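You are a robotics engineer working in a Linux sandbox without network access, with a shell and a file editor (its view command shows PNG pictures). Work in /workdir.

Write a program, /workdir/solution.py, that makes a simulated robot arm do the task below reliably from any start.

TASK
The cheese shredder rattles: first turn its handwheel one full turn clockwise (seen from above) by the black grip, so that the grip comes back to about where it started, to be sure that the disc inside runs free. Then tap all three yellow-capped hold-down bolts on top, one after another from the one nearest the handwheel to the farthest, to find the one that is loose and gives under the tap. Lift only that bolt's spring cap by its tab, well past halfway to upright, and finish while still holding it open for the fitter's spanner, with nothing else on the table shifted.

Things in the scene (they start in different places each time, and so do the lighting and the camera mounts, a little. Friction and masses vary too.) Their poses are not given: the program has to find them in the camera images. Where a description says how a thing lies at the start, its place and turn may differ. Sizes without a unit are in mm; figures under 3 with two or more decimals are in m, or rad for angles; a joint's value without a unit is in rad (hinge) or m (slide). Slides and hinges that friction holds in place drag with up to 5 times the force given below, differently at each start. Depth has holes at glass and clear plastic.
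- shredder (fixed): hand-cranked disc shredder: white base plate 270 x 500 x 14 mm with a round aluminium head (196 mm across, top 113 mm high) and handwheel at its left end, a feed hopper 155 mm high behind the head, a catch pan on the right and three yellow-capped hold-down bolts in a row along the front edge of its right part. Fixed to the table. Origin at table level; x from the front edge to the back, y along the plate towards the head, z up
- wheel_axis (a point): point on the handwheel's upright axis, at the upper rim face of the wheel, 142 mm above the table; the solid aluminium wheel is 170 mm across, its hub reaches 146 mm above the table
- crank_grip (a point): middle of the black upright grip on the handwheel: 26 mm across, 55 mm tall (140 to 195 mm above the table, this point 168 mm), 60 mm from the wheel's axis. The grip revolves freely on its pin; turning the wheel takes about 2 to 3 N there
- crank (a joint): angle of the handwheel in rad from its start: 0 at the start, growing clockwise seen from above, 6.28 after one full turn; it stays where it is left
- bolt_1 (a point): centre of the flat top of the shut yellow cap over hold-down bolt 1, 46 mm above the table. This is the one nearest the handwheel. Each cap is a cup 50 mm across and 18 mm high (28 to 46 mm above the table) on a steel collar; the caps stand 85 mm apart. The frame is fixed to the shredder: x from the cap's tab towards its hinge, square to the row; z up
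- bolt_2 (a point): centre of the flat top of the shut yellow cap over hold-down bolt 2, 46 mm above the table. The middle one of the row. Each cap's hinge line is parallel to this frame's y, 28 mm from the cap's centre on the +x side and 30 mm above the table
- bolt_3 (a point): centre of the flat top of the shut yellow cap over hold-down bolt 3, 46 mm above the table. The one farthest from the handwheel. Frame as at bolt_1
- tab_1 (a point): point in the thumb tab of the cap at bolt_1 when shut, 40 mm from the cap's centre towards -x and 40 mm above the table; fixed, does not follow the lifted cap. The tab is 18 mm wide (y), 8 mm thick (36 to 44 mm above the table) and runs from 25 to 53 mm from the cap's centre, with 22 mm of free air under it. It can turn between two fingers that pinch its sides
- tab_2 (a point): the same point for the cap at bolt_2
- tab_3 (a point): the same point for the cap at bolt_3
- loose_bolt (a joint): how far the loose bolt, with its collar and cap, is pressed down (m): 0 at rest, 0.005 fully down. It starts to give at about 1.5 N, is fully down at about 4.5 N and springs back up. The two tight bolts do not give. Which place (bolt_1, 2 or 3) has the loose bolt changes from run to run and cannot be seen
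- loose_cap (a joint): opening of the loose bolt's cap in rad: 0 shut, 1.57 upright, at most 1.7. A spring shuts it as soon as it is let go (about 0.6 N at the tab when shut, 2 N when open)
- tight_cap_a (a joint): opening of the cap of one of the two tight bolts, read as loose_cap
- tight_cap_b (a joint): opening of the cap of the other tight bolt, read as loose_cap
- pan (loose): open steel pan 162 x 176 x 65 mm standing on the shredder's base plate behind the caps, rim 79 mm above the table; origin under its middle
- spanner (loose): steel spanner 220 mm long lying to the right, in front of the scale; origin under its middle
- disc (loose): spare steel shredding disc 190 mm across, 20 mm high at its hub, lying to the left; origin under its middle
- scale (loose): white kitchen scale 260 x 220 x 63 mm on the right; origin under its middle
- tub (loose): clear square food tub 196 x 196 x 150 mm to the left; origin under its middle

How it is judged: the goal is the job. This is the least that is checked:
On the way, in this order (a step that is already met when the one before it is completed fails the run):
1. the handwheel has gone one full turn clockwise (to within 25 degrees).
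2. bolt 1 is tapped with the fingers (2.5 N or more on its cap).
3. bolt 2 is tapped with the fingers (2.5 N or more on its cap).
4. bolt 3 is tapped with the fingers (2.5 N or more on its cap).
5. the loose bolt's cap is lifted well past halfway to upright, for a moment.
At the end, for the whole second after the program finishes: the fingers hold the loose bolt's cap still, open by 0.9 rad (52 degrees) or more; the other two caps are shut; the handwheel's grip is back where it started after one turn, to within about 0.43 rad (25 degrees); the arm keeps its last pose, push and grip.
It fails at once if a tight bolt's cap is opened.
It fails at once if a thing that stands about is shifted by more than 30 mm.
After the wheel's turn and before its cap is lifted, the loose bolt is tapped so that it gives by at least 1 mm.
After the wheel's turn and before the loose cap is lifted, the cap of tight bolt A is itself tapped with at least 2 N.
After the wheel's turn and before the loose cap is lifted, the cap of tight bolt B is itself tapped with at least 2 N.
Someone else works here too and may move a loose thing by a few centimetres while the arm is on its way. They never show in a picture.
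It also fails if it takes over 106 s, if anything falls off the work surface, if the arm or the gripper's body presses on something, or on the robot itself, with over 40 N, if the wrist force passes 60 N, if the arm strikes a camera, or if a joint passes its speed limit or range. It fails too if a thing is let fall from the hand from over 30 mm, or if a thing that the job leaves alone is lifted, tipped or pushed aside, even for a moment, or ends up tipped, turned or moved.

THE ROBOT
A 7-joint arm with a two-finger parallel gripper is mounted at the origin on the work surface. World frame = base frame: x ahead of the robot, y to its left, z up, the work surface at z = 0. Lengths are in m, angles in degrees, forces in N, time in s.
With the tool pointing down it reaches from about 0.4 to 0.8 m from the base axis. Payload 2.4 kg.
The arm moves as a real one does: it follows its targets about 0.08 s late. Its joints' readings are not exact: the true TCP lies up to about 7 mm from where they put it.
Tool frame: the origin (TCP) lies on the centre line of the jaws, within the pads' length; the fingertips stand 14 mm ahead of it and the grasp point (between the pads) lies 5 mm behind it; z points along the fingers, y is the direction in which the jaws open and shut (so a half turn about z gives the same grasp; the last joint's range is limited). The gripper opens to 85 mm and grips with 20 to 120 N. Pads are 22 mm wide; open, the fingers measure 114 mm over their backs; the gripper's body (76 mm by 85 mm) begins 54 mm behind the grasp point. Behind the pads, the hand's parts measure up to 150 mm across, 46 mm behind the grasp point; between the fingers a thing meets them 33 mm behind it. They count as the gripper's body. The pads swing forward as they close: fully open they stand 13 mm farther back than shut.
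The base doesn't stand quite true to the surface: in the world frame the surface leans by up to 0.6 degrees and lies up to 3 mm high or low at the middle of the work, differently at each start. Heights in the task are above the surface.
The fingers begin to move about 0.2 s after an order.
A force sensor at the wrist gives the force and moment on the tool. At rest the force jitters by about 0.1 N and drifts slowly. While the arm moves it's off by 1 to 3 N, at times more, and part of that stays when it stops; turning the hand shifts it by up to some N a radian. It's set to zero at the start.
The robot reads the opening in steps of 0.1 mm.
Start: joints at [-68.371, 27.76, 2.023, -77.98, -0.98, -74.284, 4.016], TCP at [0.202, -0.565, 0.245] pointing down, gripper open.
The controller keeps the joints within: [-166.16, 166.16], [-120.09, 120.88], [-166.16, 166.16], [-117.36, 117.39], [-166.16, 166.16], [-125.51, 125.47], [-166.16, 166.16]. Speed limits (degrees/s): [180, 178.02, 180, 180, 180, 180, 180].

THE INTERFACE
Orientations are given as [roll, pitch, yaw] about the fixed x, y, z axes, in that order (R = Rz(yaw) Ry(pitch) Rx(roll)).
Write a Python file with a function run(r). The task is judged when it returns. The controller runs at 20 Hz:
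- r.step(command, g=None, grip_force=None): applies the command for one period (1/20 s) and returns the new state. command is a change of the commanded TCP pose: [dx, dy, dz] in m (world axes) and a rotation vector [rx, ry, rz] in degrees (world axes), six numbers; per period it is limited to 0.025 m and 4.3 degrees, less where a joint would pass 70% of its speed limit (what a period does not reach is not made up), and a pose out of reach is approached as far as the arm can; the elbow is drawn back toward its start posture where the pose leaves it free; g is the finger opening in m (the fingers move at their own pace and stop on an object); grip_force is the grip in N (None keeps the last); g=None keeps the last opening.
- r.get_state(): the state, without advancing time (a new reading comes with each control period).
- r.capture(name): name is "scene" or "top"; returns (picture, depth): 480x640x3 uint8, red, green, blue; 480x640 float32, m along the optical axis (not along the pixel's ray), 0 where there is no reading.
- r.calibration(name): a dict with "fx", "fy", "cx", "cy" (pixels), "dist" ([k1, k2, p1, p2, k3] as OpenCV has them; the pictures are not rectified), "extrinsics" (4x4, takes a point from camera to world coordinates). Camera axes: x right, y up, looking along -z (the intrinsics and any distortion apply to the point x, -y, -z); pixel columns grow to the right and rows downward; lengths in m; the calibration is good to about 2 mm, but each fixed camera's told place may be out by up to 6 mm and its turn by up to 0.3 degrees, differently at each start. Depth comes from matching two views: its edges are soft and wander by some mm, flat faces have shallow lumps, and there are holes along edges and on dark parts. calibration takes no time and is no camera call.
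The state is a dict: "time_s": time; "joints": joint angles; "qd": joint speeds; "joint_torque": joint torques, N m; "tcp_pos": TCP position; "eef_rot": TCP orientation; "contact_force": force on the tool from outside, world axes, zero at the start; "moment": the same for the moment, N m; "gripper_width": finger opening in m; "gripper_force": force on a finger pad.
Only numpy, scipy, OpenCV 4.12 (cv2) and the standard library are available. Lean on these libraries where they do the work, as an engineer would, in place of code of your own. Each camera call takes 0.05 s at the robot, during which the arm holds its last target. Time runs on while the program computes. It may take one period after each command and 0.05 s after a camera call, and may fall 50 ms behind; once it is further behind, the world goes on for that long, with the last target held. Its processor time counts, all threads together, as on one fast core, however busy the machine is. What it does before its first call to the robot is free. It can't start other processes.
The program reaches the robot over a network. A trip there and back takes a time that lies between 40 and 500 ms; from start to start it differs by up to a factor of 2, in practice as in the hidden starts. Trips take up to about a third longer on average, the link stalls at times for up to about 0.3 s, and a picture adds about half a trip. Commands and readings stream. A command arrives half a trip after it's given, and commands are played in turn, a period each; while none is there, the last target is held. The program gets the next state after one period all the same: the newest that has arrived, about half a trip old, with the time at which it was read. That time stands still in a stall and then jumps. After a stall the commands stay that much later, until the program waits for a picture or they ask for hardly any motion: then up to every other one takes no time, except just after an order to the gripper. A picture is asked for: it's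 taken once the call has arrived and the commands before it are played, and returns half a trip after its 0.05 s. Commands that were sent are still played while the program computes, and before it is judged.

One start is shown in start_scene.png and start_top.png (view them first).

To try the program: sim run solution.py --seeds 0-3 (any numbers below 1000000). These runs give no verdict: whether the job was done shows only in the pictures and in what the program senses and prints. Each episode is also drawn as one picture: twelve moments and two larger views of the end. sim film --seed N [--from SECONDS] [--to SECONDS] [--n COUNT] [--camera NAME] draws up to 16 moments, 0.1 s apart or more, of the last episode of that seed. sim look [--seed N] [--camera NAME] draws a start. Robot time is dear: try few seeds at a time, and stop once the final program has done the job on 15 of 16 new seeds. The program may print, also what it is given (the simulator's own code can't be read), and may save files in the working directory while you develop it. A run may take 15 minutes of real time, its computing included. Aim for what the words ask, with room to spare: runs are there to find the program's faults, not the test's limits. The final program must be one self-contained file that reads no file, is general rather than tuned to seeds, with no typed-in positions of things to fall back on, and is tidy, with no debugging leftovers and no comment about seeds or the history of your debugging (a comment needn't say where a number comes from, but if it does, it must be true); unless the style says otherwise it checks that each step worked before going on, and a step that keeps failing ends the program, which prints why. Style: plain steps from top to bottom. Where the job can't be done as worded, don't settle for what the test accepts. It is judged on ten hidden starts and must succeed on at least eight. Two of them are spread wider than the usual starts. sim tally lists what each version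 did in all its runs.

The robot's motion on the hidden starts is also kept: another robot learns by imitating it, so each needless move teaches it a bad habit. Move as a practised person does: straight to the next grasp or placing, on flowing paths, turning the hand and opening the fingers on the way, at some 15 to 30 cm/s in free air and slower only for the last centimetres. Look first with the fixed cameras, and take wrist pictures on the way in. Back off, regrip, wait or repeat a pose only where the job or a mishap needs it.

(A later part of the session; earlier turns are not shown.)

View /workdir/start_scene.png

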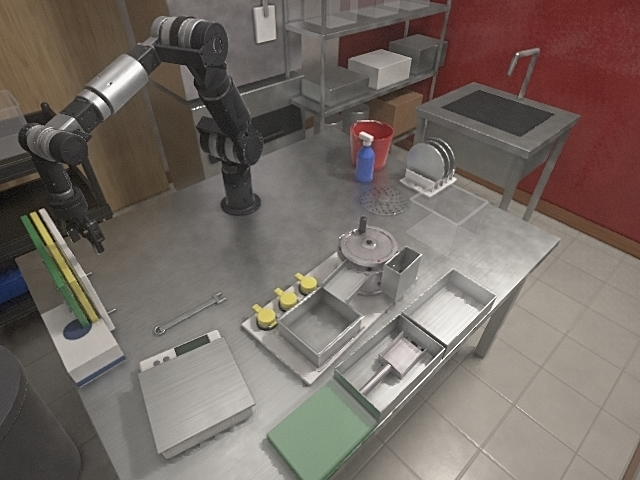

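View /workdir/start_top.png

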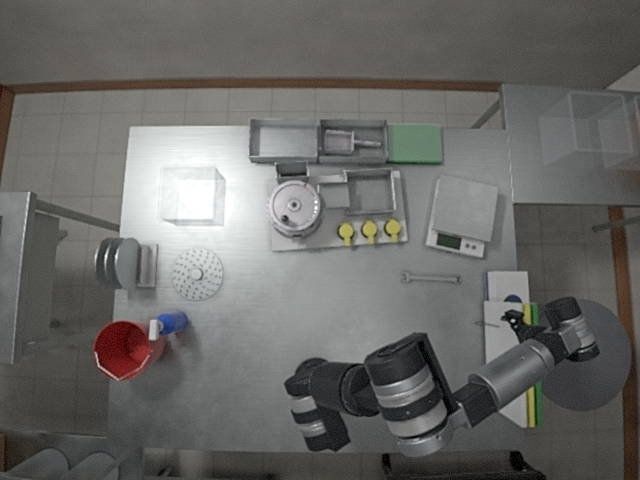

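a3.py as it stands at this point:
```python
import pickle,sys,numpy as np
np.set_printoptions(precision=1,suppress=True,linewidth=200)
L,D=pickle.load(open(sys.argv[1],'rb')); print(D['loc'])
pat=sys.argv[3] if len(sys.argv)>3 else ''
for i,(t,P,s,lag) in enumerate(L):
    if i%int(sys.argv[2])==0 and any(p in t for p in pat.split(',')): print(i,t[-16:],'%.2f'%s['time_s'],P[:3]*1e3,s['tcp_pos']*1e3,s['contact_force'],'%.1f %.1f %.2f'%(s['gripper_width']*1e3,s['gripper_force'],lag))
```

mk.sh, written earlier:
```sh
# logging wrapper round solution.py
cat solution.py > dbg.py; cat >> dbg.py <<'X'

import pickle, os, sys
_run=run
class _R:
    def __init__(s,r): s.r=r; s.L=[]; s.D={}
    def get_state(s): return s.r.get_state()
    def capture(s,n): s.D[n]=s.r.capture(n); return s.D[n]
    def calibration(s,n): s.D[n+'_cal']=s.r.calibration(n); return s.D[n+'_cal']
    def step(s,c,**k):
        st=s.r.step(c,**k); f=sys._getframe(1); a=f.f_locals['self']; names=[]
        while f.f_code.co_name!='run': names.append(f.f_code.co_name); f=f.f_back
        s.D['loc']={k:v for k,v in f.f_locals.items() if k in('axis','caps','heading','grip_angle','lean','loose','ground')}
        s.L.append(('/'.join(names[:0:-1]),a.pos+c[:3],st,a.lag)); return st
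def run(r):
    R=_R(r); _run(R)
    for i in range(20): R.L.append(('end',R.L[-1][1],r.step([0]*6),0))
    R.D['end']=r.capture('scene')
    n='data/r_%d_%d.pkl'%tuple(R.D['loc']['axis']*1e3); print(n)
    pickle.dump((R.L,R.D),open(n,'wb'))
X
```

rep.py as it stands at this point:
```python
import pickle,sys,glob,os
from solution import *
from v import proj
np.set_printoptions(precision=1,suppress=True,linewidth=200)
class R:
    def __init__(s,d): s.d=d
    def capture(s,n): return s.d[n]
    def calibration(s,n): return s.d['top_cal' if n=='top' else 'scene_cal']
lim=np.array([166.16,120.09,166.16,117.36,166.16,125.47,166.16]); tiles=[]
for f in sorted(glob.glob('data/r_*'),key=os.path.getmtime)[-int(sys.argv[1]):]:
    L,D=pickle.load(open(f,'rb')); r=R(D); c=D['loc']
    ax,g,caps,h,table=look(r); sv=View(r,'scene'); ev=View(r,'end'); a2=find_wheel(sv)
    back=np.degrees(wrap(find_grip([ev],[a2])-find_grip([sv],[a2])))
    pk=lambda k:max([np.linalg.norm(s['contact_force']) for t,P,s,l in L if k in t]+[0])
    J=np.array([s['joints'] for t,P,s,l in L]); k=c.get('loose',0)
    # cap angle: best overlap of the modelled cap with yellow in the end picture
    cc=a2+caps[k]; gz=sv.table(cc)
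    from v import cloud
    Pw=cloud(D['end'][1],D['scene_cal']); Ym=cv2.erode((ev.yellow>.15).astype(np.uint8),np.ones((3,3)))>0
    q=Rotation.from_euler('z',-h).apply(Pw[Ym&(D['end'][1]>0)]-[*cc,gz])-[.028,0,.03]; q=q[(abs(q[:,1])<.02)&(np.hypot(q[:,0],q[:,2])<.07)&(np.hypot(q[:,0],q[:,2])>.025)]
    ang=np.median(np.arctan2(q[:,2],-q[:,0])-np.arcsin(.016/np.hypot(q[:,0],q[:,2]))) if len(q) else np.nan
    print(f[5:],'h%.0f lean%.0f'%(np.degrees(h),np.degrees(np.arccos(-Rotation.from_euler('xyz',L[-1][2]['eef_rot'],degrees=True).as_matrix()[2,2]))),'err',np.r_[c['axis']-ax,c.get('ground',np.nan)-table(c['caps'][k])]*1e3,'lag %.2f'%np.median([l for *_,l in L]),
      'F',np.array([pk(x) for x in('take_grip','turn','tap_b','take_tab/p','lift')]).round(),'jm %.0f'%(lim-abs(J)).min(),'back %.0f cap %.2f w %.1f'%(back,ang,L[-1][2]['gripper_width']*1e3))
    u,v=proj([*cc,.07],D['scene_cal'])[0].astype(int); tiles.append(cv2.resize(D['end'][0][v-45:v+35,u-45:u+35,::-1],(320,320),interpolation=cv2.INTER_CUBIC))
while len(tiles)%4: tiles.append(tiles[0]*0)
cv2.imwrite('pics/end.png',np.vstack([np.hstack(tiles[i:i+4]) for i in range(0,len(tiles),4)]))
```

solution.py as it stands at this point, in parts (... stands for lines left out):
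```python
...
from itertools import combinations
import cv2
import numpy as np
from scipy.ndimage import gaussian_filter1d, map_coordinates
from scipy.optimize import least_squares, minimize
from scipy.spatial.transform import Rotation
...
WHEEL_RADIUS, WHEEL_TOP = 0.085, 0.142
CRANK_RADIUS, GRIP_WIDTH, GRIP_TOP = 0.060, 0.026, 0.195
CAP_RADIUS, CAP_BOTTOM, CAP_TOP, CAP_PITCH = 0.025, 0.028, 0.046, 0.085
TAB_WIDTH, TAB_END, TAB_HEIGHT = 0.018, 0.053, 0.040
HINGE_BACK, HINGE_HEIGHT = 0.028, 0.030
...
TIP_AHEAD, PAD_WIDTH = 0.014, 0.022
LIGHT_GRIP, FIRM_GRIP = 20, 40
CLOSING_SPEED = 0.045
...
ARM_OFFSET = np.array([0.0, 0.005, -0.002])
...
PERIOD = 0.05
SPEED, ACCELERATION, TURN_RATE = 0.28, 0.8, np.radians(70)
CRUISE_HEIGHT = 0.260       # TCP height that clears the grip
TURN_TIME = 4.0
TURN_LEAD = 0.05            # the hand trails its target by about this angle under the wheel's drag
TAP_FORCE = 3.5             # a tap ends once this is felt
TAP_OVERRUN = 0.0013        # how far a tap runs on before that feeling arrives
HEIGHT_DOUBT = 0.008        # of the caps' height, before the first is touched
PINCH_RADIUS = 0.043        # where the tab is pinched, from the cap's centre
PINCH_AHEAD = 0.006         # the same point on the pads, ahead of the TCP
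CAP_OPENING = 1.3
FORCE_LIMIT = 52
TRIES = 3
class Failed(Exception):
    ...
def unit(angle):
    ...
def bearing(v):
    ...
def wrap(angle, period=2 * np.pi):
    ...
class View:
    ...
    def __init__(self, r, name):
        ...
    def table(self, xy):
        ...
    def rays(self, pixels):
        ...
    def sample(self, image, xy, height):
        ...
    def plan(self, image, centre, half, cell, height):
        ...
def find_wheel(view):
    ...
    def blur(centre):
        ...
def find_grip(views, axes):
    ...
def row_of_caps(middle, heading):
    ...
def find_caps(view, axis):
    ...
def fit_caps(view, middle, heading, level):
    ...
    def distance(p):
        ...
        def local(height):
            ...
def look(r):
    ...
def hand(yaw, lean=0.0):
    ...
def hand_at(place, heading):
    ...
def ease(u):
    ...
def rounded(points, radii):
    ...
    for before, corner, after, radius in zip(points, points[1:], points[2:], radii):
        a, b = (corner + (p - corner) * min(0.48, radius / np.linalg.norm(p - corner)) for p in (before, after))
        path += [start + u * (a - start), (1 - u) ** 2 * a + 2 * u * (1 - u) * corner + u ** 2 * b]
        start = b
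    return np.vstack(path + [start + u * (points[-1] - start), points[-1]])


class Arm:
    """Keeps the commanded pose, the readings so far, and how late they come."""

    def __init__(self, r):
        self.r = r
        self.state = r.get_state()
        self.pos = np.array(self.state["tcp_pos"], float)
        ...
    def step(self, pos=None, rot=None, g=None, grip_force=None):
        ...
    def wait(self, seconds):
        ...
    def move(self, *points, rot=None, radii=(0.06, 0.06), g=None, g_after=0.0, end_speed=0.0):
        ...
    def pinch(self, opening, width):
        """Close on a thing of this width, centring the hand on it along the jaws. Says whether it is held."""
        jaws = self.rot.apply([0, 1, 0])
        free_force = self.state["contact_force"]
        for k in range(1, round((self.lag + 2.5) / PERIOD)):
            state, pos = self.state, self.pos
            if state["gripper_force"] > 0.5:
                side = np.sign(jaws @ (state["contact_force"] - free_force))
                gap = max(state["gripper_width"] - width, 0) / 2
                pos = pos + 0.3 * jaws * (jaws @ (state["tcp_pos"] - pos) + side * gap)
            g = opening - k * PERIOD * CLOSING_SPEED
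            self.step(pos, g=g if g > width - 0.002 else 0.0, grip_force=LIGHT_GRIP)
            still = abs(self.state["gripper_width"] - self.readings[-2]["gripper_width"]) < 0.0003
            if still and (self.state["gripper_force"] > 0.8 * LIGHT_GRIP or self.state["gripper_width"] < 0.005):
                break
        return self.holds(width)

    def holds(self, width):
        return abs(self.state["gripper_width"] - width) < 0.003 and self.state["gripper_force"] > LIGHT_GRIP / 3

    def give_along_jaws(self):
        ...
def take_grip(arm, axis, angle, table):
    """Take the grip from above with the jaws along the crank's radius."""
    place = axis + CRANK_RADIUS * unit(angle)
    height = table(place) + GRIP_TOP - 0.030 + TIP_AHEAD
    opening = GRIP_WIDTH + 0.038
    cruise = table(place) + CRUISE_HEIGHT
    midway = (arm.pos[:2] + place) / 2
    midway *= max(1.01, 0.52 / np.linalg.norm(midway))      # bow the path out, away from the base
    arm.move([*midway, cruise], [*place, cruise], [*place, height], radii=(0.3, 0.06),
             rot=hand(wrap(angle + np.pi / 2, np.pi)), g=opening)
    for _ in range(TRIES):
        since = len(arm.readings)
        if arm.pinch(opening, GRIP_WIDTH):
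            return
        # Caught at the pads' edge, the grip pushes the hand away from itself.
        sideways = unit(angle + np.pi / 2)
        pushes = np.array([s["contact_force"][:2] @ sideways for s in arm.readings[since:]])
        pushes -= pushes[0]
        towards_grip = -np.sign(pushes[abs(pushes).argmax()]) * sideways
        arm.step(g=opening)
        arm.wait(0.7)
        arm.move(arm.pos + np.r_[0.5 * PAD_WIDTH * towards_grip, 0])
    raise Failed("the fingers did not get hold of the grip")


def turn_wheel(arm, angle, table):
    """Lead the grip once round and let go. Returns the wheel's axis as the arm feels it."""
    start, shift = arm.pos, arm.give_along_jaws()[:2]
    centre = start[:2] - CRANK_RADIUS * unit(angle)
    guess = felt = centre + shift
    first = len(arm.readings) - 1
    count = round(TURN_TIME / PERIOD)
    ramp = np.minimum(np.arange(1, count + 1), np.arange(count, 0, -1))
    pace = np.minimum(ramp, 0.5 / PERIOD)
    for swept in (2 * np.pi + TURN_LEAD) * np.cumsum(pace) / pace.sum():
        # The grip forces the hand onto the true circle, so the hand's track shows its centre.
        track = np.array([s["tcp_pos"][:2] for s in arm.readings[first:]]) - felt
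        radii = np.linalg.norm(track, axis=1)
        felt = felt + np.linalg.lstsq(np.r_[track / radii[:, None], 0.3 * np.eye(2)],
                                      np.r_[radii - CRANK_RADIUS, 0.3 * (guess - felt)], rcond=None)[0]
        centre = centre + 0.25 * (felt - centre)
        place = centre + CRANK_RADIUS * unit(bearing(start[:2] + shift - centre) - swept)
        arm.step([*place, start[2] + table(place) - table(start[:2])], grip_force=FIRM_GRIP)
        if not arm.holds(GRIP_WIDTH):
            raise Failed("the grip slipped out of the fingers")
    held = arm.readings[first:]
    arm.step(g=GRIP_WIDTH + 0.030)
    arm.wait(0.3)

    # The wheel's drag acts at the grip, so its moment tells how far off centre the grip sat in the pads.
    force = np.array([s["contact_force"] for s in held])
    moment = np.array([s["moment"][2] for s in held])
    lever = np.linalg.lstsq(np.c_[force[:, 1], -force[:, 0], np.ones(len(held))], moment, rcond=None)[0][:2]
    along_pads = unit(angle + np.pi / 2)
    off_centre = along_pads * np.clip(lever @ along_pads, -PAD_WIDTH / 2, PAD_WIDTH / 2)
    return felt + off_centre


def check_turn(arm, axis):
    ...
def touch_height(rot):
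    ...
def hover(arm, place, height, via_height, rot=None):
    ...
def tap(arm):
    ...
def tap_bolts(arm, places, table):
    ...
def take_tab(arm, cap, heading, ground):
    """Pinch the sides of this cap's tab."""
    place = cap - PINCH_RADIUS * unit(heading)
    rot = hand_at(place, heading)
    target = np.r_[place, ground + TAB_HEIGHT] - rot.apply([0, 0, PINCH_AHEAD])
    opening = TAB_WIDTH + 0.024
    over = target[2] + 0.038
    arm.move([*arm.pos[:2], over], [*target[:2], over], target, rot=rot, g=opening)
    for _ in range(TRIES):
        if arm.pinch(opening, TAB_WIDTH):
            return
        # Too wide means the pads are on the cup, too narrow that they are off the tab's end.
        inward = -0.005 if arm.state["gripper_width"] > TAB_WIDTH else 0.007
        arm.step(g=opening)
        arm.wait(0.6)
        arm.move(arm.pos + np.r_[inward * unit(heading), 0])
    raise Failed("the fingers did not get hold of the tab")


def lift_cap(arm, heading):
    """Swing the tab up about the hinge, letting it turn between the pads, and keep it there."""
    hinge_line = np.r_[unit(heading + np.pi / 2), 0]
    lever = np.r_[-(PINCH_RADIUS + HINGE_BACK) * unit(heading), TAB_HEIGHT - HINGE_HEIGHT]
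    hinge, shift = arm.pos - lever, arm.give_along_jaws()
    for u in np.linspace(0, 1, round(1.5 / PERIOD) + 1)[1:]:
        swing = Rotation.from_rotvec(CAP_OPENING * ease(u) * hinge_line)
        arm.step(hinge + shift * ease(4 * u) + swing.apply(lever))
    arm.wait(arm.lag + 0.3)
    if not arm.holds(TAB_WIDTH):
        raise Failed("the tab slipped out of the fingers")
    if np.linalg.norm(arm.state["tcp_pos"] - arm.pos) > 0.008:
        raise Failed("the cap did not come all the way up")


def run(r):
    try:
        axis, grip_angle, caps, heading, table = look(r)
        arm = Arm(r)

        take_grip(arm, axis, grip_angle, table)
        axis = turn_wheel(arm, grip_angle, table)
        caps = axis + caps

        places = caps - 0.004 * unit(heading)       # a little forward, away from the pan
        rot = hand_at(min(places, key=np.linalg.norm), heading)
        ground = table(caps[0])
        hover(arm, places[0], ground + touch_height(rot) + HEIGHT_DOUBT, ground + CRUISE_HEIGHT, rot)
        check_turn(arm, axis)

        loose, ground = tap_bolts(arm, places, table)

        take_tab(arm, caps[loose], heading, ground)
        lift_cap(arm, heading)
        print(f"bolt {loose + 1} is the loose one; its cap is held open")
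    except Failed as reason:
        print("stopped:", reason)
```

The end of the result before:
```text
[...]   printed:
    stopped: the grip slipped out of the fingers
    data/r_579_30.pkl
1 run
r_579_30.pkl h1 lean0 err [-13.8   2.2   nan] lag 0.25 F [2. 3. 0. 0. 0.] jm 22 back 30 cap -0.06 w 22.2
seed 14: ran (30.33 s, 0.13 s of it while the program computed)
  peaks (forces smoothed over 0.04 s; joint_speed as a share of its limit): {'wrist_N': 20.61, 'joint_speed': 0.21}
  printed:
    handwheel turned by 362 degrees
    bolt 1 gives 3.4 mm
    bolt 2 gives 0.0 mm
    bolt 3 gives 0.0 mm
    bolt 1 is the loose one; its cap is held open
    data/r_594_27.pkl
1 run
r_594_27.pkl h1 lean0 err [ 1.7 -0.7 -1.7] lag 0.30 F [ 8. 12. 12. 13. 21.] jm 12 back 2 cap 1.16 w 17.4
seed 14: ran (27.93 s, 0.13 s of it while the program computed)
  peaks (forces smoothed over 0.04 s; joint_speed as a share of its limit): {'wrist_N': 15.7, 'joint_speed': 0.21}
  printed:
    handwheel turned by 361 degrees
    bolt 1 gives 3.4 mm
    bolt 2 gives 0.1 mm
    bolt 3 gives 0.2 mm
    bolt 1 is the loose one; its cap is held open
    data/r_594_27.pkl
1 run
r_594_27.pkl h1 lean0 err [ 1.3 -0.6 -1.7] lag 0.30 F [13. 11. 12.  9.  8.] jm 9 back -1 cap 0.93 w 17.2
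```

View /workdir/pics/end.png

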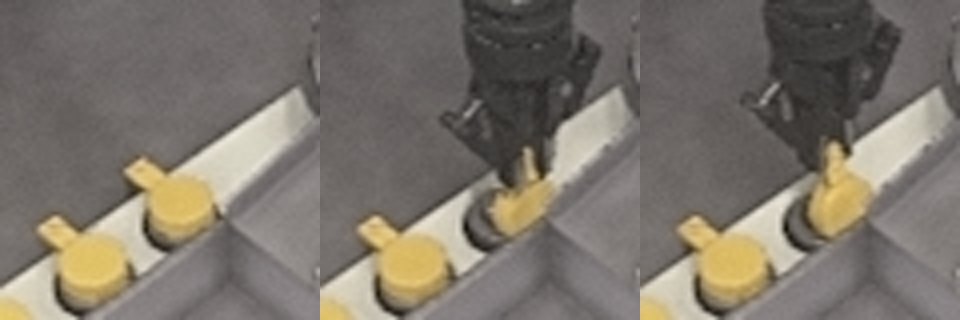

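```bash
cd /workdir; python3 a3.py data/f1.pkl 1 pinch,turn,end | sed -n 14,50p; python3 a3.py data/f2.pkl 2 take_grip/p,take_grip/w|tail -42;  python3 - <<'E'
import pickle,glob
for f in sorted(glob.glob('data/r_*')):
    L,D=pickle.load(open(f,'rb'))
    w=[s['gripper_width']*1e3 for t,P,s,l in L if t=='turn_wheel']
    if w: print(f,'%.1f %.1f'%(w[0],min(w)))
E
```

```text
82 take_grip/pinch 4.64 [588.5  89.9 180.1] [588.3  89.5 181.1] [ 0.1  0.2 -0.1] 53.4 0.0 0.25
83 take_grip/pinch 4.69 [588.5  89.9 180.1] [588.4  89.5 181.1] [ 0.1  0.1 -0.1] 51.1 0.0 0.25
84 take_grip/pinch 4.74 [588.5  89.9 180.1] [588.4  89.5 181.1] [ 0.1  0.2 -0.1] 48.8 0.0 0.25
85 take_grip/pinch 4.79 [588.5  89.9 180.1] [588.4  89.5 181. ] [ 0.1  0.1 -0. ] 46.6 0.0 0.25
86 take_grip/pinch 4.85 [588.5  89.9 180.1] [588.4  89.5 181. ] [ 0.2  0.1 -0. ] 44.1 0.0 0.25
87 take_grip/pinch 4.89 [588.5  89.9 180.1] [588.4  89.5 181. ] [ 0.1  0.1 -0.1] 42.0 0.0 0.25
88 take_grip/pinch 4.94 [588.5  89.9 180.1] [588.5  89.5 181.1] [ 0.1  0.1 -0.1] 39.8 0.0 0.25
89 take_grip/pinch 4.99 [588.5  89.9 180.1] [588.5  89.6 181.1] [ 0.1  0.1 -0.1] 37.5 0.0 0.25
90 take_grip/pinch 5.04 [588.5  89.9 180.1] [588.5  89.6 181.1] [ 0.3  0.2 -0. ] 35.3 0.0 0.25
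91 take_grip/pinch 5.08 [588.5  89.9 180.1] [588.5  89.6 181.1] [ 0.3  0.1 -0. ] 33.5 0.0 0.25
92 take_grip/pinch 5.14 [588.5  89.9 180.1] [588.5  89.6 181.1] [ 0.2  0.1 -0.1] 30.8 0.0 0.25
93 take_grip/pinch 5.19 [588.5  89.9 180.1] [588.5  89.6 181.1] [ 0.2  0.1 -0. ] 28.6 0.0 0.25
94 take_grip/pinch 5.23 [588.5  89.9 180.1] [588.5  89.6 181.1] [ 0.3  0.1 -0.1] 26.7 0.0 0.25
95 take_grip/pinch 5.28 [588.5  89.9 180.1] [588.5  89.6 181.1] [0.2 0.3 0. ] 24.3 0.2 0.25
96 take_grip/pinch 5.34 [588.5  89.9 180.1] [588.5  89.5 181.2] [-1.2 -0.2  0.5] 23.1 22.2 0.25
97 take_grip/pinch 5.39 [588.4  89.8 180.1] [588.5  89.5 181.2] [-0.5 -0.   1. ] 23.1 22.1 0.25
98 turn_wheel 5.45 [589.   89.7 180.1] [588.5  89.5 181.2] [-0.8 -0.2  1.2] 23.1 22.2 0.25
99 turn_wheel 5.48 [590.   89.4 180.1] [588.5  89.5 181.2] [-0.9 -0.2  1.2] 23.1 22.2 0.25
100 turn_wheel 5.54 [591.6  89.1 180.1] [588.6  89.5 181.3] [-1.9 -0.2  2.5] 22.2 42.5 0.25
101 end 5.57 [591.6  89.1 180.1] [588.6  89.5 181.3] [-2.2 -0.2  2.2] 22.2 42.6 0.00
102 end 5.62 [591.6  89.1 180.1] [588.7  89.5 181.3] [-4.3  0.5  3.8] 22.2 43.1 0.00
103 end 5.69 [591.6  89.1 180.1] [589.6  89.3 181.3] [-4.8  0.2  3.3] 22.2 43.2 0.00
104 end 5.74 [591.6  89.1 180.1] [591.   89.  181.3] [-4.   0.1  4.2] 22.2 43.1 0.00
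105 end 5.79 [591.6  89.1 180.1] [591.8  88.8 181.2] [-4.   0.3  5.4] 22.2 43.2 0.00
106 end 5.84 [591.6  89.1 180.1] [591.9  88.8 181.2] [-3.8  0.3  5.3] 22.2 43.2 0.00
107 end 5.88 [591.6  89.1 180.1] [591.9  88.8 181.2] [-2.9  0.5  4.3] 22.2 42.9 0.00
108 end 5.93 [591.6  89.1 180.1] [591.9  88.8 181.3] [-1.6  0.4  3.1] 22.2 42.5 0.00
109 end 5.99 [591.6  89.1 180.1] [591.8  88.8 181.2] [-1.3  0.5  3.1] 22.2 42.5 0.00
110 end 6.05 [591.6  89.1 180.1] [591.8  88.8 181.2] [-1.2  0.5  3.2] 22.2 42.4 0.00
111 end 6.09 [591.6  89.1 180.1] [591.8  88.8 181.2] [-1.   0.5  3.4] 22.2 42.4 0.00
112 end 6.14 [591.6  89.1 180.1] [591.8  88.8 181.2] [-0.9  0.5  3.2] 22.2 42.4 0.00
113 end 6.19 [591.6  89.1 180.1] [591.8  88.8 181.2] [-0.9  0.6  3.4] 22.2 42.4 0.00
114 end 6.24 [591.6  89.1 180.1] [591.8  88.8 181.2] [-0.8  0.6  3.5] 22.2 42.4 0.00
115 end 6.28 [591.6  89.1 180.1] [591.8  88.8 181.2] [-0.8  0.8  3.5] 22.2 42.4 0.00
116 end 6.34 [591.6  89.1 180.1] [591.8  88.8 181.2] [-0.6  0.6  3.6] 22.2 42.4 0.00
117 end 6.39 [591.6  89.1 180.1] [591.8  88.8 181.2] [-0.6  0.7  3.7] 22.2 42.4 0.00
118 end 6.44 [591.6  89.1 180.1] [591.8  88.8 181.2] [-0.6  0.8  3.7] 22.2 42.4 0.00
{'axis': array([0.6, 0. ]), 'grip_angle': np.float64(1.413716694115407), 'caps': array([[ 0.5, -0.1],
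       [ 0.5, -0.2],
       [ 0.5, -0.3]]), 'heading': np.float64(0.01438359414506187), 'ground': np.float64(-0.000361273140577989), 'loose': np.int64(0)}
74 take_grip/pinch 4.24 [623.   84.5 180.3] [623.3  83.8 184.3] [-0.2  0.2  0.2] 64.0 0.0 0.25
76 take_grip/pinch 4.34 [623.   84.5 180.3] [623.1  83.9 181.6] [ 0.4  0.3 -0.4] 64.0 0.0 0.25
78 take_grip/pinch 4.44 [623.   84.5 180.3] [622.3  83.9 180.8] [ 0.1  0.2 -0.3] 64.0 0.0 0.25
80 take_grip/pinch 4.53 [623.   84.5 180.3] [622.3  84.  180.9] [ 0.2  0.  -0. ] 60.5 0.0 0.25
82 take_grip/pinch 4.64 [623.   84.5 180.3] [622.8  84.  181.3] [ 0.2  0.2 -0.1] 55.5 0.0 0.25
84 take_grip/pinch 4.74 [623.   84.5 180.3] [622.9  84.  181.3] [ 0.1  0.2 -0.1] 51.1 0.0 0.25
86 take_grip/pinch 4.85 [623.   84.5 180.3] [623.   84.1 181.3] [ 0.2  0.1 -0. ] 46.3 0.0 0.25
88 take_grip/pinch 4.94 [623.   84.5 180.3] [623.   84.1 181.3] [ 0.1  0.1 -0.1] 42.0 0.0 0.25
90 take_grip/pinch 5.04 [623.   84.5 180.3] [623.1  84.1 181.3] [ 0.3  0.2 -0. ] 37.5 0.0 0.25
92 take_grip/pinch 5.14 [623.   84.5 180.3] [623.1  84.1 181.3] [ 0.2  0.1 -0.1] 33.1 0.0 0.25
94 take_grip/pinch 5.23 [623.   84.5 180.3] [623.1  84.1 181.3] [ 0.3  0.1 -0.1] 29.0 0.0 0.25
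96 take_grip/pinch 5.34 [623.   84.5 180.3] [623.1  84.1 181.3] [ 0.2  0.1 -0.2] 23.3 0.0 0.25
98 take_grip/pinch 5.45 [623.   84.3 180.3] [624.4  83.7 181.7] [ 3.8 -1.2 -1.3] 9.9 5.4 0.25
100 take_grip/pinch 5.54 [623.   84.1 180.3] [624.3  83.9 181.6] [ 4.  -0.6 -0.2] 0.1 2.4 0.25
104 take_grip/wait 5.74 [623.   84.1 180.3] [623.8  83.7 181.5] [ 4.4 -0.6 -0.1] 0.1 2.6 0.25
106 take_grip/wait 5.84 [623.   84.1 180.3] [623.5  83.7 181.5] [ 4.4 -0.7  0.2] 0.1 2.7 0.25
108 take_grip/wait 5.93 [623.   84.1 180.3] [623.4  83.7 181.5] [ 3.4 -0.5  1. ] 1.5 1.8 0.25
110 take_grip/wait 6.05 [623.   84.1 180.3] [622.   84.1 181. ] [ 0.2 -0.   0. ] 18.4 0.0 0.25
112 take_grip/wait 6.14 [623.   84.1 180.3] [621.8  84.1 180.8] [ 0.1  0.1 -0.1] 32.1 0.0 0.25
114 take_grip/wait 6.24 [623.   84.1 180.3] [622.   83.9 181. ] [0.3 0.3 0.1] 47.0 0.0 0.25
116 take_grip/wait 6.34 [623.   84.1 180.3] [622.4  83.8 181.1] [ 0.  0. -0.] 61.8 0.0 0.25
124 take_grip/pinch 6.74 [612.1  85.9 180.3] [614.3  85.1 180.6] [ 0.1  0.4 -0. ] 64.0 0.0 0.25
126 take_grip/pinch 6.84 [612.1  85.9 180.3] [612.   85.6 181.4] [-0.2  0.2 -0.3] 64.0 0.0 0.25
128 take_grip/pinch 6.94 [612.1  85.9 180.3] [611.9  85.6 181.6] [0.1 0.  0.1] 64.0 0.0 0.25
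130 take_grip/pinch 7.05 [612.1  85.9 180.3] [611.6  85.4 181.6] [-0.   0.  -0.3] 59.8 0.0 0.25
132 take_grip/pinch 7.13 [612.1  85.9 180.3] [611.7  85.4 181.7] [ 0.1  0.1 -0.1] 56.0 0.0 0.25
134 take_grip/pinch 7.25 [612.1  85.9 180.3] [612.   85.4 181.6] [ 0.3  0.1 -0.1] 50.9 0.0 0.25
136 take_grip/pinch 7.34 [612.1  85.9 180.3] [612.1  85.4 181.4] [ 0.   0.1 -0. ] 46.6 0.0 0.25
138 take_grip/pinch 7.45 [612.1  85.9 180.3] [612.1  85.5 181.3] [-0.   0.1 -0.2] 41.8 0.0 0.25
140 take_grip/pinch 7.54 [612.1  85.9 180.3] [612.2  85.5 181.3] [ 0.1  0.1 -0.2] 37.5 0.0 0.25
142 take_grip/pinch 7.62 [612.1  85.9 180.3] [612.2  85.5 181.3] [-0.   0.1 -0.2] 34.2 0.0 0.25
144 take_grip/pinch 7.75 [612.1  85.9 180.3] [612.2  85.5 181.3] [ 0.2  0.2 -0.2] 28.3 0.0 0.25
146 take_grip/pinch 7.84 [612.1  85.9 180.3] [612.3  85.7 181.4] [-0.2  1.   3.1] 24.3 20.9 0.25
data/r_543_56.pkl 25.2 24.4
data/r_549_37.pkl 25.1 24.4
data/r_551_301.pkl 25.0 24.3
data/r_561_165.pkl 25.2 24.6
data/r_564_127.pkl 25.1 24.2
data/r_571_125.pkl 25.3 24.5
data/r_576_118.pkl 25.1 24.3
data/r_576_66.pkl 25.2 24.5
data/r_579_30.pkl 23.1 22.2
data/r_583_128.pkl 25.0 24.3
data/r_584_144.pkl 25.3 24.5
data/r_591_263.pkl 25.3 24.5
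data/r_594_27.pkl 25.1 24.3
data/r_600_147.pkl 24.9 24.2
```

```bash
cd /workdir; python3 - <<'E'
s=open('solution.py').read()
def rep(a,b):
    global s
    assert s.count(a)==1,a
    s=s.replace(a,b)
rep('''            if state["gripper_force"] > 0.5:
                side = np.sign(jaws @ (state["contact_force"] - free_force))
                gap = max(state["gripper_width"] - width, 0) / 2
                pos = pos + 0.3 * jaws * (jaws @ (state["tcp_pos"] - pos) + side * gap)
''','''            if state["gripper_force"] < 0.1:
                free_force = state["contact_force"]
            elif state["gripper_force"] > 0.5:
                push = state["contact_force"] - free_force
                pushed += push
                gap = max(state["gripper_width"] - width, 0) / 2
                pos = pos + 0.3 * jaws * (jaws @ (state["tcp_pos"] - pos) + np.sign(jaws @ push) * gap)
''')
rep('''        free_force = self.state["contact_force"]
        for k''','''        free_force, pushed = self.state["contact_force"], np.zeros(3)
        for k''')
rep('''centring the hand on it along the jaws. Says whether it is held."""''','''centring the hand on it along the jaws.

        Returns whether it is held squarely, and the way it pushed the hand.
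        """''')
rep('''        return self.holds(width)

    def holds(self, width):
        return abs(self.state["gripper_width"] - width) < 0.003 and self.state["gripper_force"] > LIGHT_GRIP / 3
''','''        return holds(self.state, width, slack=0.002), pushed
''')
rep('''class Arm:''','''def holds(state, width, slack=0.005):
    return abs(state["gripper_width"] - width) < slack and state["gripper_force"] > LIGHT_GRIP / 3


class Arm:''')
a=s.index("        since = len(arm.readings)\n"); b=s.index("        arm.step(g=opening)\n        arm.wait(0.7)")
s=s[:a]+'''        held, pushed = arm.pinch(opening, GRIP_WIDTH)
        if held:
            return
        # Caught at the pads' edge, the grip pushes the hand away from itself.
        along_pads = unit(angle + np.pi / 2)
        towards_grip = -np.copysign(1, pushed[:2] @ along_pads) * along_pads
'''+s[b:]
rep("if not arm.holds(GRIP_WIDTH):","if not holds(arm.state, GRIP_WIDTH):")
rep("if not arm.holds(TAB_WIDTH):","if not holds(arm.state, TAB_WIDTH):")
rep('''        if arm.pinch(opening, TAB_WIDTH):''','''        held, _ = arm.pinch(opening, TAB_WIDTH)
        if held:''')
rep('''arm.readings
                      if s["gripper_force"] > LIGHT_GRIP / 3 and abs(s["gripper_width"] - GRIP_WIDTH) < 0.003])''','''arm.readings
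                      if holds(s, GRIP_WIDTH) and s["gripper_force"] > 0.8 * FIRM_GRIP])''')
rep("-PAD_WIDTH / 2, PAD_WIDTH / 2)","-0.015, 0.015)")
open('solution.py','w').write(s)
E
sh mk.sh
sed 's/^        arm = Arm(r)/        arm = Arm(r); axis = axis + 0.014*unit(grip_angle+np.pi\/2)/; s/(0.465 - np/(0.65 - np/' dbg.py > f1.py
sed 's/^        arm = Arm(r)/        arm = Arm(r); axis = axis + 0.012*unit(grip_angle+np.pi\/2)/' dbg.py > f2.py
for f in f1 f2; do sim run $f.py --seeds 14 | grep -v drawn; python3 rep.py 1; cp $(ls -t data/r_* | head -1) data/$f.pkl; cp pics/end.png pics/$f.png; python3 a3.py data/$f.pkl 8 take_grip/w,turn; done
python3 -c "
import cv2,numpy as np
cv2.imwrite('pics/end.png',np.hstack([cv2.imread(f'pics/f{i}.png')[:,:320] for i in (1,2)]))"; python3 a3.py data/f1.pkl 4 tap,take_tab,lift
```

View /workdir/pics/end.png

```text
seed 14: ran (29.68 s, 0.13 s of it while the program computed)
  peaks (forces smoothed over 0.04 s; joint_speed as a share of its limit): {'wrist_N': 10.59, 'joint_speed': 0.19}
  printed:
    handwheel turned by 361 degrees
    bolt 1 gives 3.6 mm
    bolt 2 gives 0.2 mm
    bolt 3 gives 0.2 mm
    bolt 1 is the loose one; its cap is held open
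    data/r_594_27.pkl
1 run
r_594_27.pkl h1 lean17 err [ 1.9 -0.6 -2.5] lag 0.28 F [ 3. 11. 10.  9.  9.] jm 22 back -1 cap 1.04 w 17.4
{'axis': array([0.6, 0. ]), 'grip_angle': np.float64(1.413716694115407), 'caps': array([[ 0.5, -0.1],
       [ 0.5, -0.2],
       [ 0.5, -0.3]]), 'heading': np.float64(0.01438359414506187), 'ground': np.float64(-0.0012026531129848694), 'loose': np.int64(0)}
104 take_grip/wait 5.74 [588.4  89.8 180.1] [588.5  89.5 181.1] [ 0.   0.1 -0.4] 25.5 0.0 0.25
112 take_grip/wait 6.14 [588.4  89.8 180.1] [588.6  89.5 181.1] [ 0.1 -0.1 -0.1] 64.0 0.0 0.25
144 turn_wheel 7.75 [599.8  87.9 180.1] [599.4  87.8 181.2] [0.1 0.4 0.7] 25.2 22.3 0.25
152 turn_wheel 8.15 [621.7  79.5 180.3] [604.8  86.6 181.3] [-5.1 -1.5  4.8] 24.4 44.9 0.25
160 turn_wheel 8.54 [646.7  45.6 180.5] [634.3  67.6 181.4] [-6.6  0.5  6.4] 24.4 45.1 0.30
168 turn_wheel 8.93 [643.    3.5 180.6] [648.4  31.3 181.6] [-3.   5.1  5.7] 24.4 45.1 0.30
176 turn_wheel 9.34 [613.1 -26.  180.5] [635.6  -8.4 181.7] [3.3 4.6 4.4] 24.4 45.0 0.30
184 turn_wheel 9.74 [571.2 -28.6 180.3] [597.1 -30.6 181.7] [4.4 4.1 3.8] 24.4 44.9 0.30
192 turn_wheel 10.14 [537.8  -3.2 180. ] [556.8 -22.1 181.6] [6.7 0.8 1.9] 24.4 44.7 0.30
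200 turn_wheel 10.54 [529.2  37.8 179.8] [531.7   9.8 181.4] [ 3.1 -3.8  3.4] 24.4 44.7 0.30
208 turn_wheel 10.92 [549.6  74.5 179.9] [532.   48.9 181.3] [-3.3 -3.5  6.7] 24.4 45.1 0.31
216 turn_wheel 11.34 [587.3  88.8 180.1] [562.6  83.  181.2] [-5.9  1.5  8.5] 24.4 45.2 0.31
224 turn_wheel 11.73 [602.2  87.3 180.1] [595.7  88.4 181.2] [-4.1  0.8  7.7] 24.4 45.2 0.30
seed 14: ran (30.18 s, 0.13 s of it while the program computed)
  peaks (forces smoothed over 0.04 s; joint_speed as a share of its limit): {'wrist_N': 15.47, 'joint_speed': 0.21}
  printed:
    handwheel turned by 361 degrees
    bolt 1 gives 3.5 mm
    bolt 2 gives 0.0 mm
    bolt 3 gives 0.1 mm
    bolt 1 is the loose one; its cap is held open
    data/r_594_27.pkl
1 run
r_594_27.pkl h1 lean0 err [ 1.9 -0.6 -1.8] lag 0.30 F [ 4. 11. 16.  9.  9.] jm 10 back -1 cap 1.00 w 17.4
{'axis': array([0.6, 0. ]), 'grip_angle': np.float64(1.413716694115407), 'caps': array([[ 0.5, -0.1],
       [ 0.5, -0.2],
       [ 0.5, -0.3]]), 'heading': np.float64(0.01438359414506187), 'ground': np.float64(-0.00048053722335347077), 'loose': np.int64(0)}
104 take_grip/wait 5.74 [590.4  89.4 180.1] [590.5  89.1 181.1] [ 0.1  0.1 -0.5] 26.3 0.0 0.25
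112 take_grip/wait 6.14 [590.4  89.4 180.1] [590.6  89.1 181.1] [ 0.1 -0.1 -0.1] 64.0 0.0 0.25
144 turn_wheel 7.75 [601.8  87.5 180.1] [601.4  87.5 181.2] [0.2 0.6 0.8] 25.2 22.3 0.25
152 turn_wheel 8.15 [623.6  79.1 180.3] [606.8  86.3 181.3] [-5.  -1.2  4.9] 24.4 44.9 0.25
160 turn_wheel 8.54 [648.6  45.3 180.5] [636.3  67.2 181.4] [-6.5  0.6  6.5] 24.4 45.1 0.30
168 turn_wheel 8.93 [645.    3.1 180.6] [650.4  30.9 181.6] [-3.2  5.1  5.9] 24.4 45.1 0.30
176 turn_wheel 9.34 [615.1 -26.3 180.5] [637.5  -8.7 181.7] [3.1 4.8 4.8] 24.4 45.0 0.30
184 turn_wheel 9.74 [573.2 -28.9 180.3] [599.6 -30.8 181.7] [4.5 3.6 3.8] 24.4 44.8 0.30
192 turn_wheel 10.14 [539.8  -3.5 180. ] [559.1 -22.5 181.6] [ 6.2 -0.   2.2] 24.4 44.7 0.30
200 turn_wheel 10.54 [531.2  37.5 179.9] [533.7   9.6 181.4] [ 2.2 -4.2  4.6] 24.4 44.8 0.30
208 turn_wheel 10.92 [551.6  74.1 179.9] [534.3  49.7 181.3] [-2.1 -3.9  6.5] 24.4 45.0 0.30
216 turn_wheel 11.34 [589.3  88.5 180.1] [564.9  82.9 181.2] [-4.9 -0.6  8.4] 24.4 45.2 0.30
224 turn_wheel 11.73 [604.2  87.  180.2] [597.6  88.2 181.2] [-4.4 -1.3  8.5] 24.4 45.2 0.30
{'axis': array([0.6, 0. ]), 'grip_angle': np.float64(1.413716694115407), 'caps': array([[ 0.5, -0.1],
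       [ 0.5, -0.2],
       [ 0.5, -0.3]]), 'heading': np.float64(0.01438359414506187), 'ground': np.float64(-0.0012026531129848694), 'loose': np.int64(0)}
280 tap_bolts/tap 14.53 [ 512.9 -145.8   71.7] [ 512.9 -146.7   79.2] [-0.4 -0.2 -0.4] 2.0 0.0 0.30
284 tap_bolts/tap 14.74 [ 512.9 -145.8   70.8] [ 513.1 -146.2   73.1] [-0.  -0.  -0.1] 2.0 0.0 0.30
288 tap_bolts/tap 14.93 [ 512.9 -145.8   70. ] [ 513.3 -146.    72.4] [-0.1 -0.   0.3] 2.0 0.0 0.30
292 tap_bolts/tap 15.14 [ 512.9 -145.8   69.1] [ 513.2 -145.8   71.2] [ 0.4 -0.   0. ] 2.0 0.0 0.30
296 tap_bolts/tap 15.34 [ 512.9 -145.8   68.2] [ 513.1 -145.7   70.2] [-0.   0.1  0. ] 2.0 0.0 0.30
300 tap_bolts/tap 15.54 [ 512.9 -145.8   67.4] [ 513.  -146.    69.3] [ 0.2 -0.   0. ] 2.0 0.0 0.30
304 tap_bolts/tap 15.73 [ 512.9 -145.8   66.5] [ 513.  -146.1   68.5] [-0.   0.1  0. ] 2.0 0.0 0.30
308 tap_bolts/tap 15.94 [ 512.9 -145.8   65.6] [ 513.  -146.2   67.6] [-0.1  0.1  0.1] 2.0 0.0 0.30
312 tap_bolts/tap 16.07 [ 512.9 -145.8   64.8] [ 513.  -146.2   67. ] [-0.1  0.2  0.1] 2.0 0.0 0.30
316 tap_bolts/tap 16.33 [ 512.9 -145.8   63.9] [ 513.  -146.1   66.1] [ 0.   0.1 -0.1] 2.0 0.0 0.30
320 tap_bolts/tap 16.55 [ 512.9 -145.8   63. ] [ 513.1 -146.2   65.6] [0.2 0.3 0.1] 2.0 0.0 0.30
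324 tap_bolts/tap 16.74 [ 512.9 -145.8   62.2] [ 513.  -146.1   64.6] [0.2 0.1 0.2] 2.0 0.0 0.30
328 tap_bolts/tap 16.93 [ 512.9 -145.8   61.3] [ 513.  -146.2   63.8] [ 0.2 -0.1  0.3] 2.0 0.0 0.30
332 tap_bolts/tap 17.12 [ 512.9 -145.8   60.4] [ 513.  -146.2   63. ] [-0.   0.1  0.3] 2.0 0.0 0.30
336 tap_bolts/tap 17.34 [ 512.9 -145.8   59.6] [ 513.  -146.1   62.1] [0.  0.2 0. ] 2.0 0.0 0.30
340 tap_bolts/tap 17.55 [ 512.9 -145.8   58.7] [ 513.  -146.2   61.3] [0.  0.4 1.7] 2.0 0.8 0.30
344 tap_bolts/tap 17.74 [ 512.9 -145.8   57.8] [ 513.  -146.2   60.5] [-0.2  0.5  2. ] 2.0 1.0 0.30
348 tap_bolts/tap 17.94 [ 512.9 -145.8   57. ] [ 513.  -146.2   59.6] [-0.3  0.4  2.6] 2.0 1.3 0.30
352 tap_bolts/tap 18.14 [ 512.9 -145.8   56.1] [ 513.  -146.2   58.7] [-0.1  0.3  3.2] 2.0 1.6 0.30
356 tap_bolts/tap 18.34 [ 512.9 -145.8   55.2] [ 513.  -146.2   57.8] [-0.4  0.3  3.4] 2.0 1.8 0.30
360 bolts/hover/move 18.55 [ 512.9 -145.8   71. ] [ 513.  -146.2   56.9] [-0.2  0.5  4.1] 2.0 2.1 0.30
364 bolts/hover/move 18.73 [ 513.2 -164.3   82.2] [ 512.9 -146.2   56.6] [0.9 0.3 3.3] 2.0 2.1 0.30
368 bolts/hover/move 18.94 [ 513.8 -207.    83.1] [ 512.1 -147.1   73.6] [ 0.5  0.5 -0.6] 2.0 0.0 0.34
372 bolts/hover/move 19.12 [ 514.1 -229.7   76.8] [ 514.5 -167.    84.5] [-0.1  0.8  0.5] 2.0 0.0 0.40
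376 bolts/hover/move 19.35 [ 514.1 -230.8   66.1] [ 514.3 -215.9   83.9] [-0.2 -1.2 -0.3] 2.0 0.0 0.41
380 tap_bolts/tap 19.54 [ 514.1 -230.8   62.8] [ 513.5 -231.8   75.5] [-0.6 -0.5 -0.2] 2.0 0.0 0.40
384 tap_bolts/tap 19.74 [ 514.1 -230.8   62.2] [ 514.  -232.1   65.9] [ 0.1  0.2 -0.4] 2.0 0.0 0.40
388 tap_bolts/tap 19.93 [ 514.1 -230.8   61.5] [ 514.  -231.8   63.5] [0.2 0.1 0.1] 2.0 0.0 0.40
392 tap_bolts/tap 20.15 [ 514.1 -230.8   60.9] [ 514.4 -231.1   62.8] [ 0.1  0.  -0. ] 2.0 0.0 0.40
396 tap_bolts/tap 20.31 [ 514.1 -230.8   60.2] [ 514.4 -230.8   62.1] [ 0.1  0.  -0.1] 2.0 0.0 0.40
400 tap_bolts/tap 20.54 [ 514.1 -230.8   59.6] [ 514.4 -230.7   61.6] [-0.2 -0.2  1.9] 2.0 0.9 0.40
404 bolts/hover/move 20.74 [ 514.1 -230.8   61.1] [ 514.4 -230.7   61.3] [-0.4  1.5  7.1] 2.0 3.6 0.40
408 bolts/hover/move 20.93 [ 514.2 -233.4   77.2] [ 514.3 -230.7   61.4] [0.8 1.  5.5] 2.0 2.9 0.40
412 bolts/hover/move 21.14 [ 514.6 -266.    83.7] [ 513.6 -232.6   76.1] [-0.3  1.1  0.1] 2.0 0.0 0.35
416 bolts/hover/move 21.35 [ 515.2 -304.6   81.5] [ 515.8 -265.7   86.4] [0.1 0.4 0.3] 2.0 0.0 0.27
420 bolts/hover/move 21.54 [ 515.4 -315.8   71.5] [ 514.9 -305.8   83.4] [-0.2 -0.7 -0.4] 2.0 0.0 0.28
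424 bolts/hover/move 21.73 [ 515.4 -315.8   63.3] [ 514.8 -317.3   73.8] [ 0.4  0.3 -0.2] 2.0 0.0 0.26
428 tap_bolts/tap 21.94 [ 515.4 -315.8   62.4] [ 515.3 -316.3   64.7] [ 0.2  0.1 -0.6] 2.0 0.0 0.28
432 tap_bolts/tap 22.13 [ 515.4 -315.8   61.4] [ 515.7 -316.2   63.8] [ 0.  -0.1  0. ] 2.0 0.0 0.28
436 tap_bolts/tap 22.34 [ 515.4 -315.8   60.5] [ 515.7 -315.9   62.7] [ 0.1 -0.2  0.2] 2.0 0.0 0.28
440 tap_bolts/tap 22.55 [ 515.4 -315.8   59.6] [ 515.7 -315.7   61.7] [0.1 0.2 2.6] 2.0 1.3 0.28
444 take_tab/move 22.74 [ 515.4 -315.8   65. ] [ 515.7 -315.7   61.4] [-0.7  0.8  7.6] 2.0 3.8 0.28
448 take_tab/move 22.93 [ 513.6 -308.1   77.9] [ 515.3 -315.5   62.7] [ 0.7 -0.1 -1.2] 2.0 0.0 0.28
452 take_tab/move 23.15 [ 504.2 -267.9   82.4] [ 514.3 -309.8   78.3] [-0.  -0.4  0.1] 25.3 0.0 0.44
456 take_tab/move 23.33 [ 491.5 -213.8   82.5] [ 505.5 -274.    83. ] [-0.3 -0.9  0.4] 42.0 0.0 0.31
460 take_tab/move 23.53 [ 479.9 -164.3   78.9] [ 492.9 -218.9   83.8] [ 0.7 -0.   0.7] 42.0 0.0 0.27
464 take_tab/move 23.74 [ 475.7 -146.3   64.7] [ 480.9 -166.    81.2] [0.3 0.3 0.2] 42.0 0.0 0.26
468 take_tab/move 23.93 [ 475.7 -146.3   49.6] [ 476.9 -145.9   68.8] [0.1 0.8 0.5] 42.0 0.0 0.25
472 take_tab/pinch 24.12 [ 475.7 -146.3   44.5] [ 475.9 -146.5   51.7] [-0.1  0.1 -0.9] 42.0 0.0 0.29
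476 take_tab/pinch 24.32 [ 475.7 -146.3   44.5] [ 475.5 -147.    45.1] [-0.  -0.  -0.1] 42.0 0.0 0.28
480 take_tab/pinch 24.54 [ 475.7 -146.3   44.5] [ 475.3 -147.4   45.1] [ 0.1  0.1 -0. ] 37.0 0.0 0.28
484 take_tab/pinch 24.74 [ 475.7 -146.3   44.5] [ 475.4 -147.    45.2] [ 0.1  0.1 -0. ] 28.0 0.0 0.28
488 take_tab/pinch 24.94 [ 475.7 -148.    44.5] [ 475.3 -148.7   45.4] [ 1.3 -8.5  0.7] 19.1 4.3 0.28
492 lift_cap 25.15 [ 475.9 -148.8   45.7] [ 475.4 -149.6   45.6] [-0.6 -4.8  0.1] 17.4 22.9 0.28
496 lift_cap 25.35 [ 477.7 -149.3   54. ] [ 475.5 -149.6   46.2] [-0.  -4.9 -3.4] 17.4 22.6 0.28
500 lift_cap 25.54 [ 483.  -149.3   67.4] [ 476.8 -149.7   52.8] [ 0.5 -4.1 -5.5] 17.4 22.1 0.28
504 lift_cap 25.74 [ 493.1 -149.1   82.1] [ 482.2 -149.7   67.2] [ 0.3 -0.9 -5. ] 17.4 21.8 0.26
508 lift_cap 25.95 [ 506.9 -148.9   94.2] [ 492.9 -149.2   82.9] [-0.3 -2.2 -6.8] 17.4 21.6 0.25
512 lift_cap 26.14 [ 521.5 -148.7  101.7] [ 507.  -148.9   95.5] [ 0.2 -1.7 -9.1] 17.4 21.2 0.25
516 lift_cap 26.35 [ 532.9 -148.6  104.9] [ 521.  -148.7  102.7] [-2.2 -0.6 -6.7] 17.4 21.1 0.25
520 lift_cap 26.54 [ 537.4 -148.5  105.6] [ 532.  -148.6  105.8] [-4.   0.3 -4.3] 17.4 21.1 0.25
524 lift_cap/wait 26.74 [ 537.4 -148.5  105.6] [ 537.1 -148.6  106.6] [-4.2  0.7 -2.8] 17.4 21.2 0.25
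528 lift_cap/wait 26.94 [ 537.4 -148.5  105.6] [ 537.2 -148.6  106.6] [-4.3  1.1 -3.1] 17.4 21.2 0.25
```

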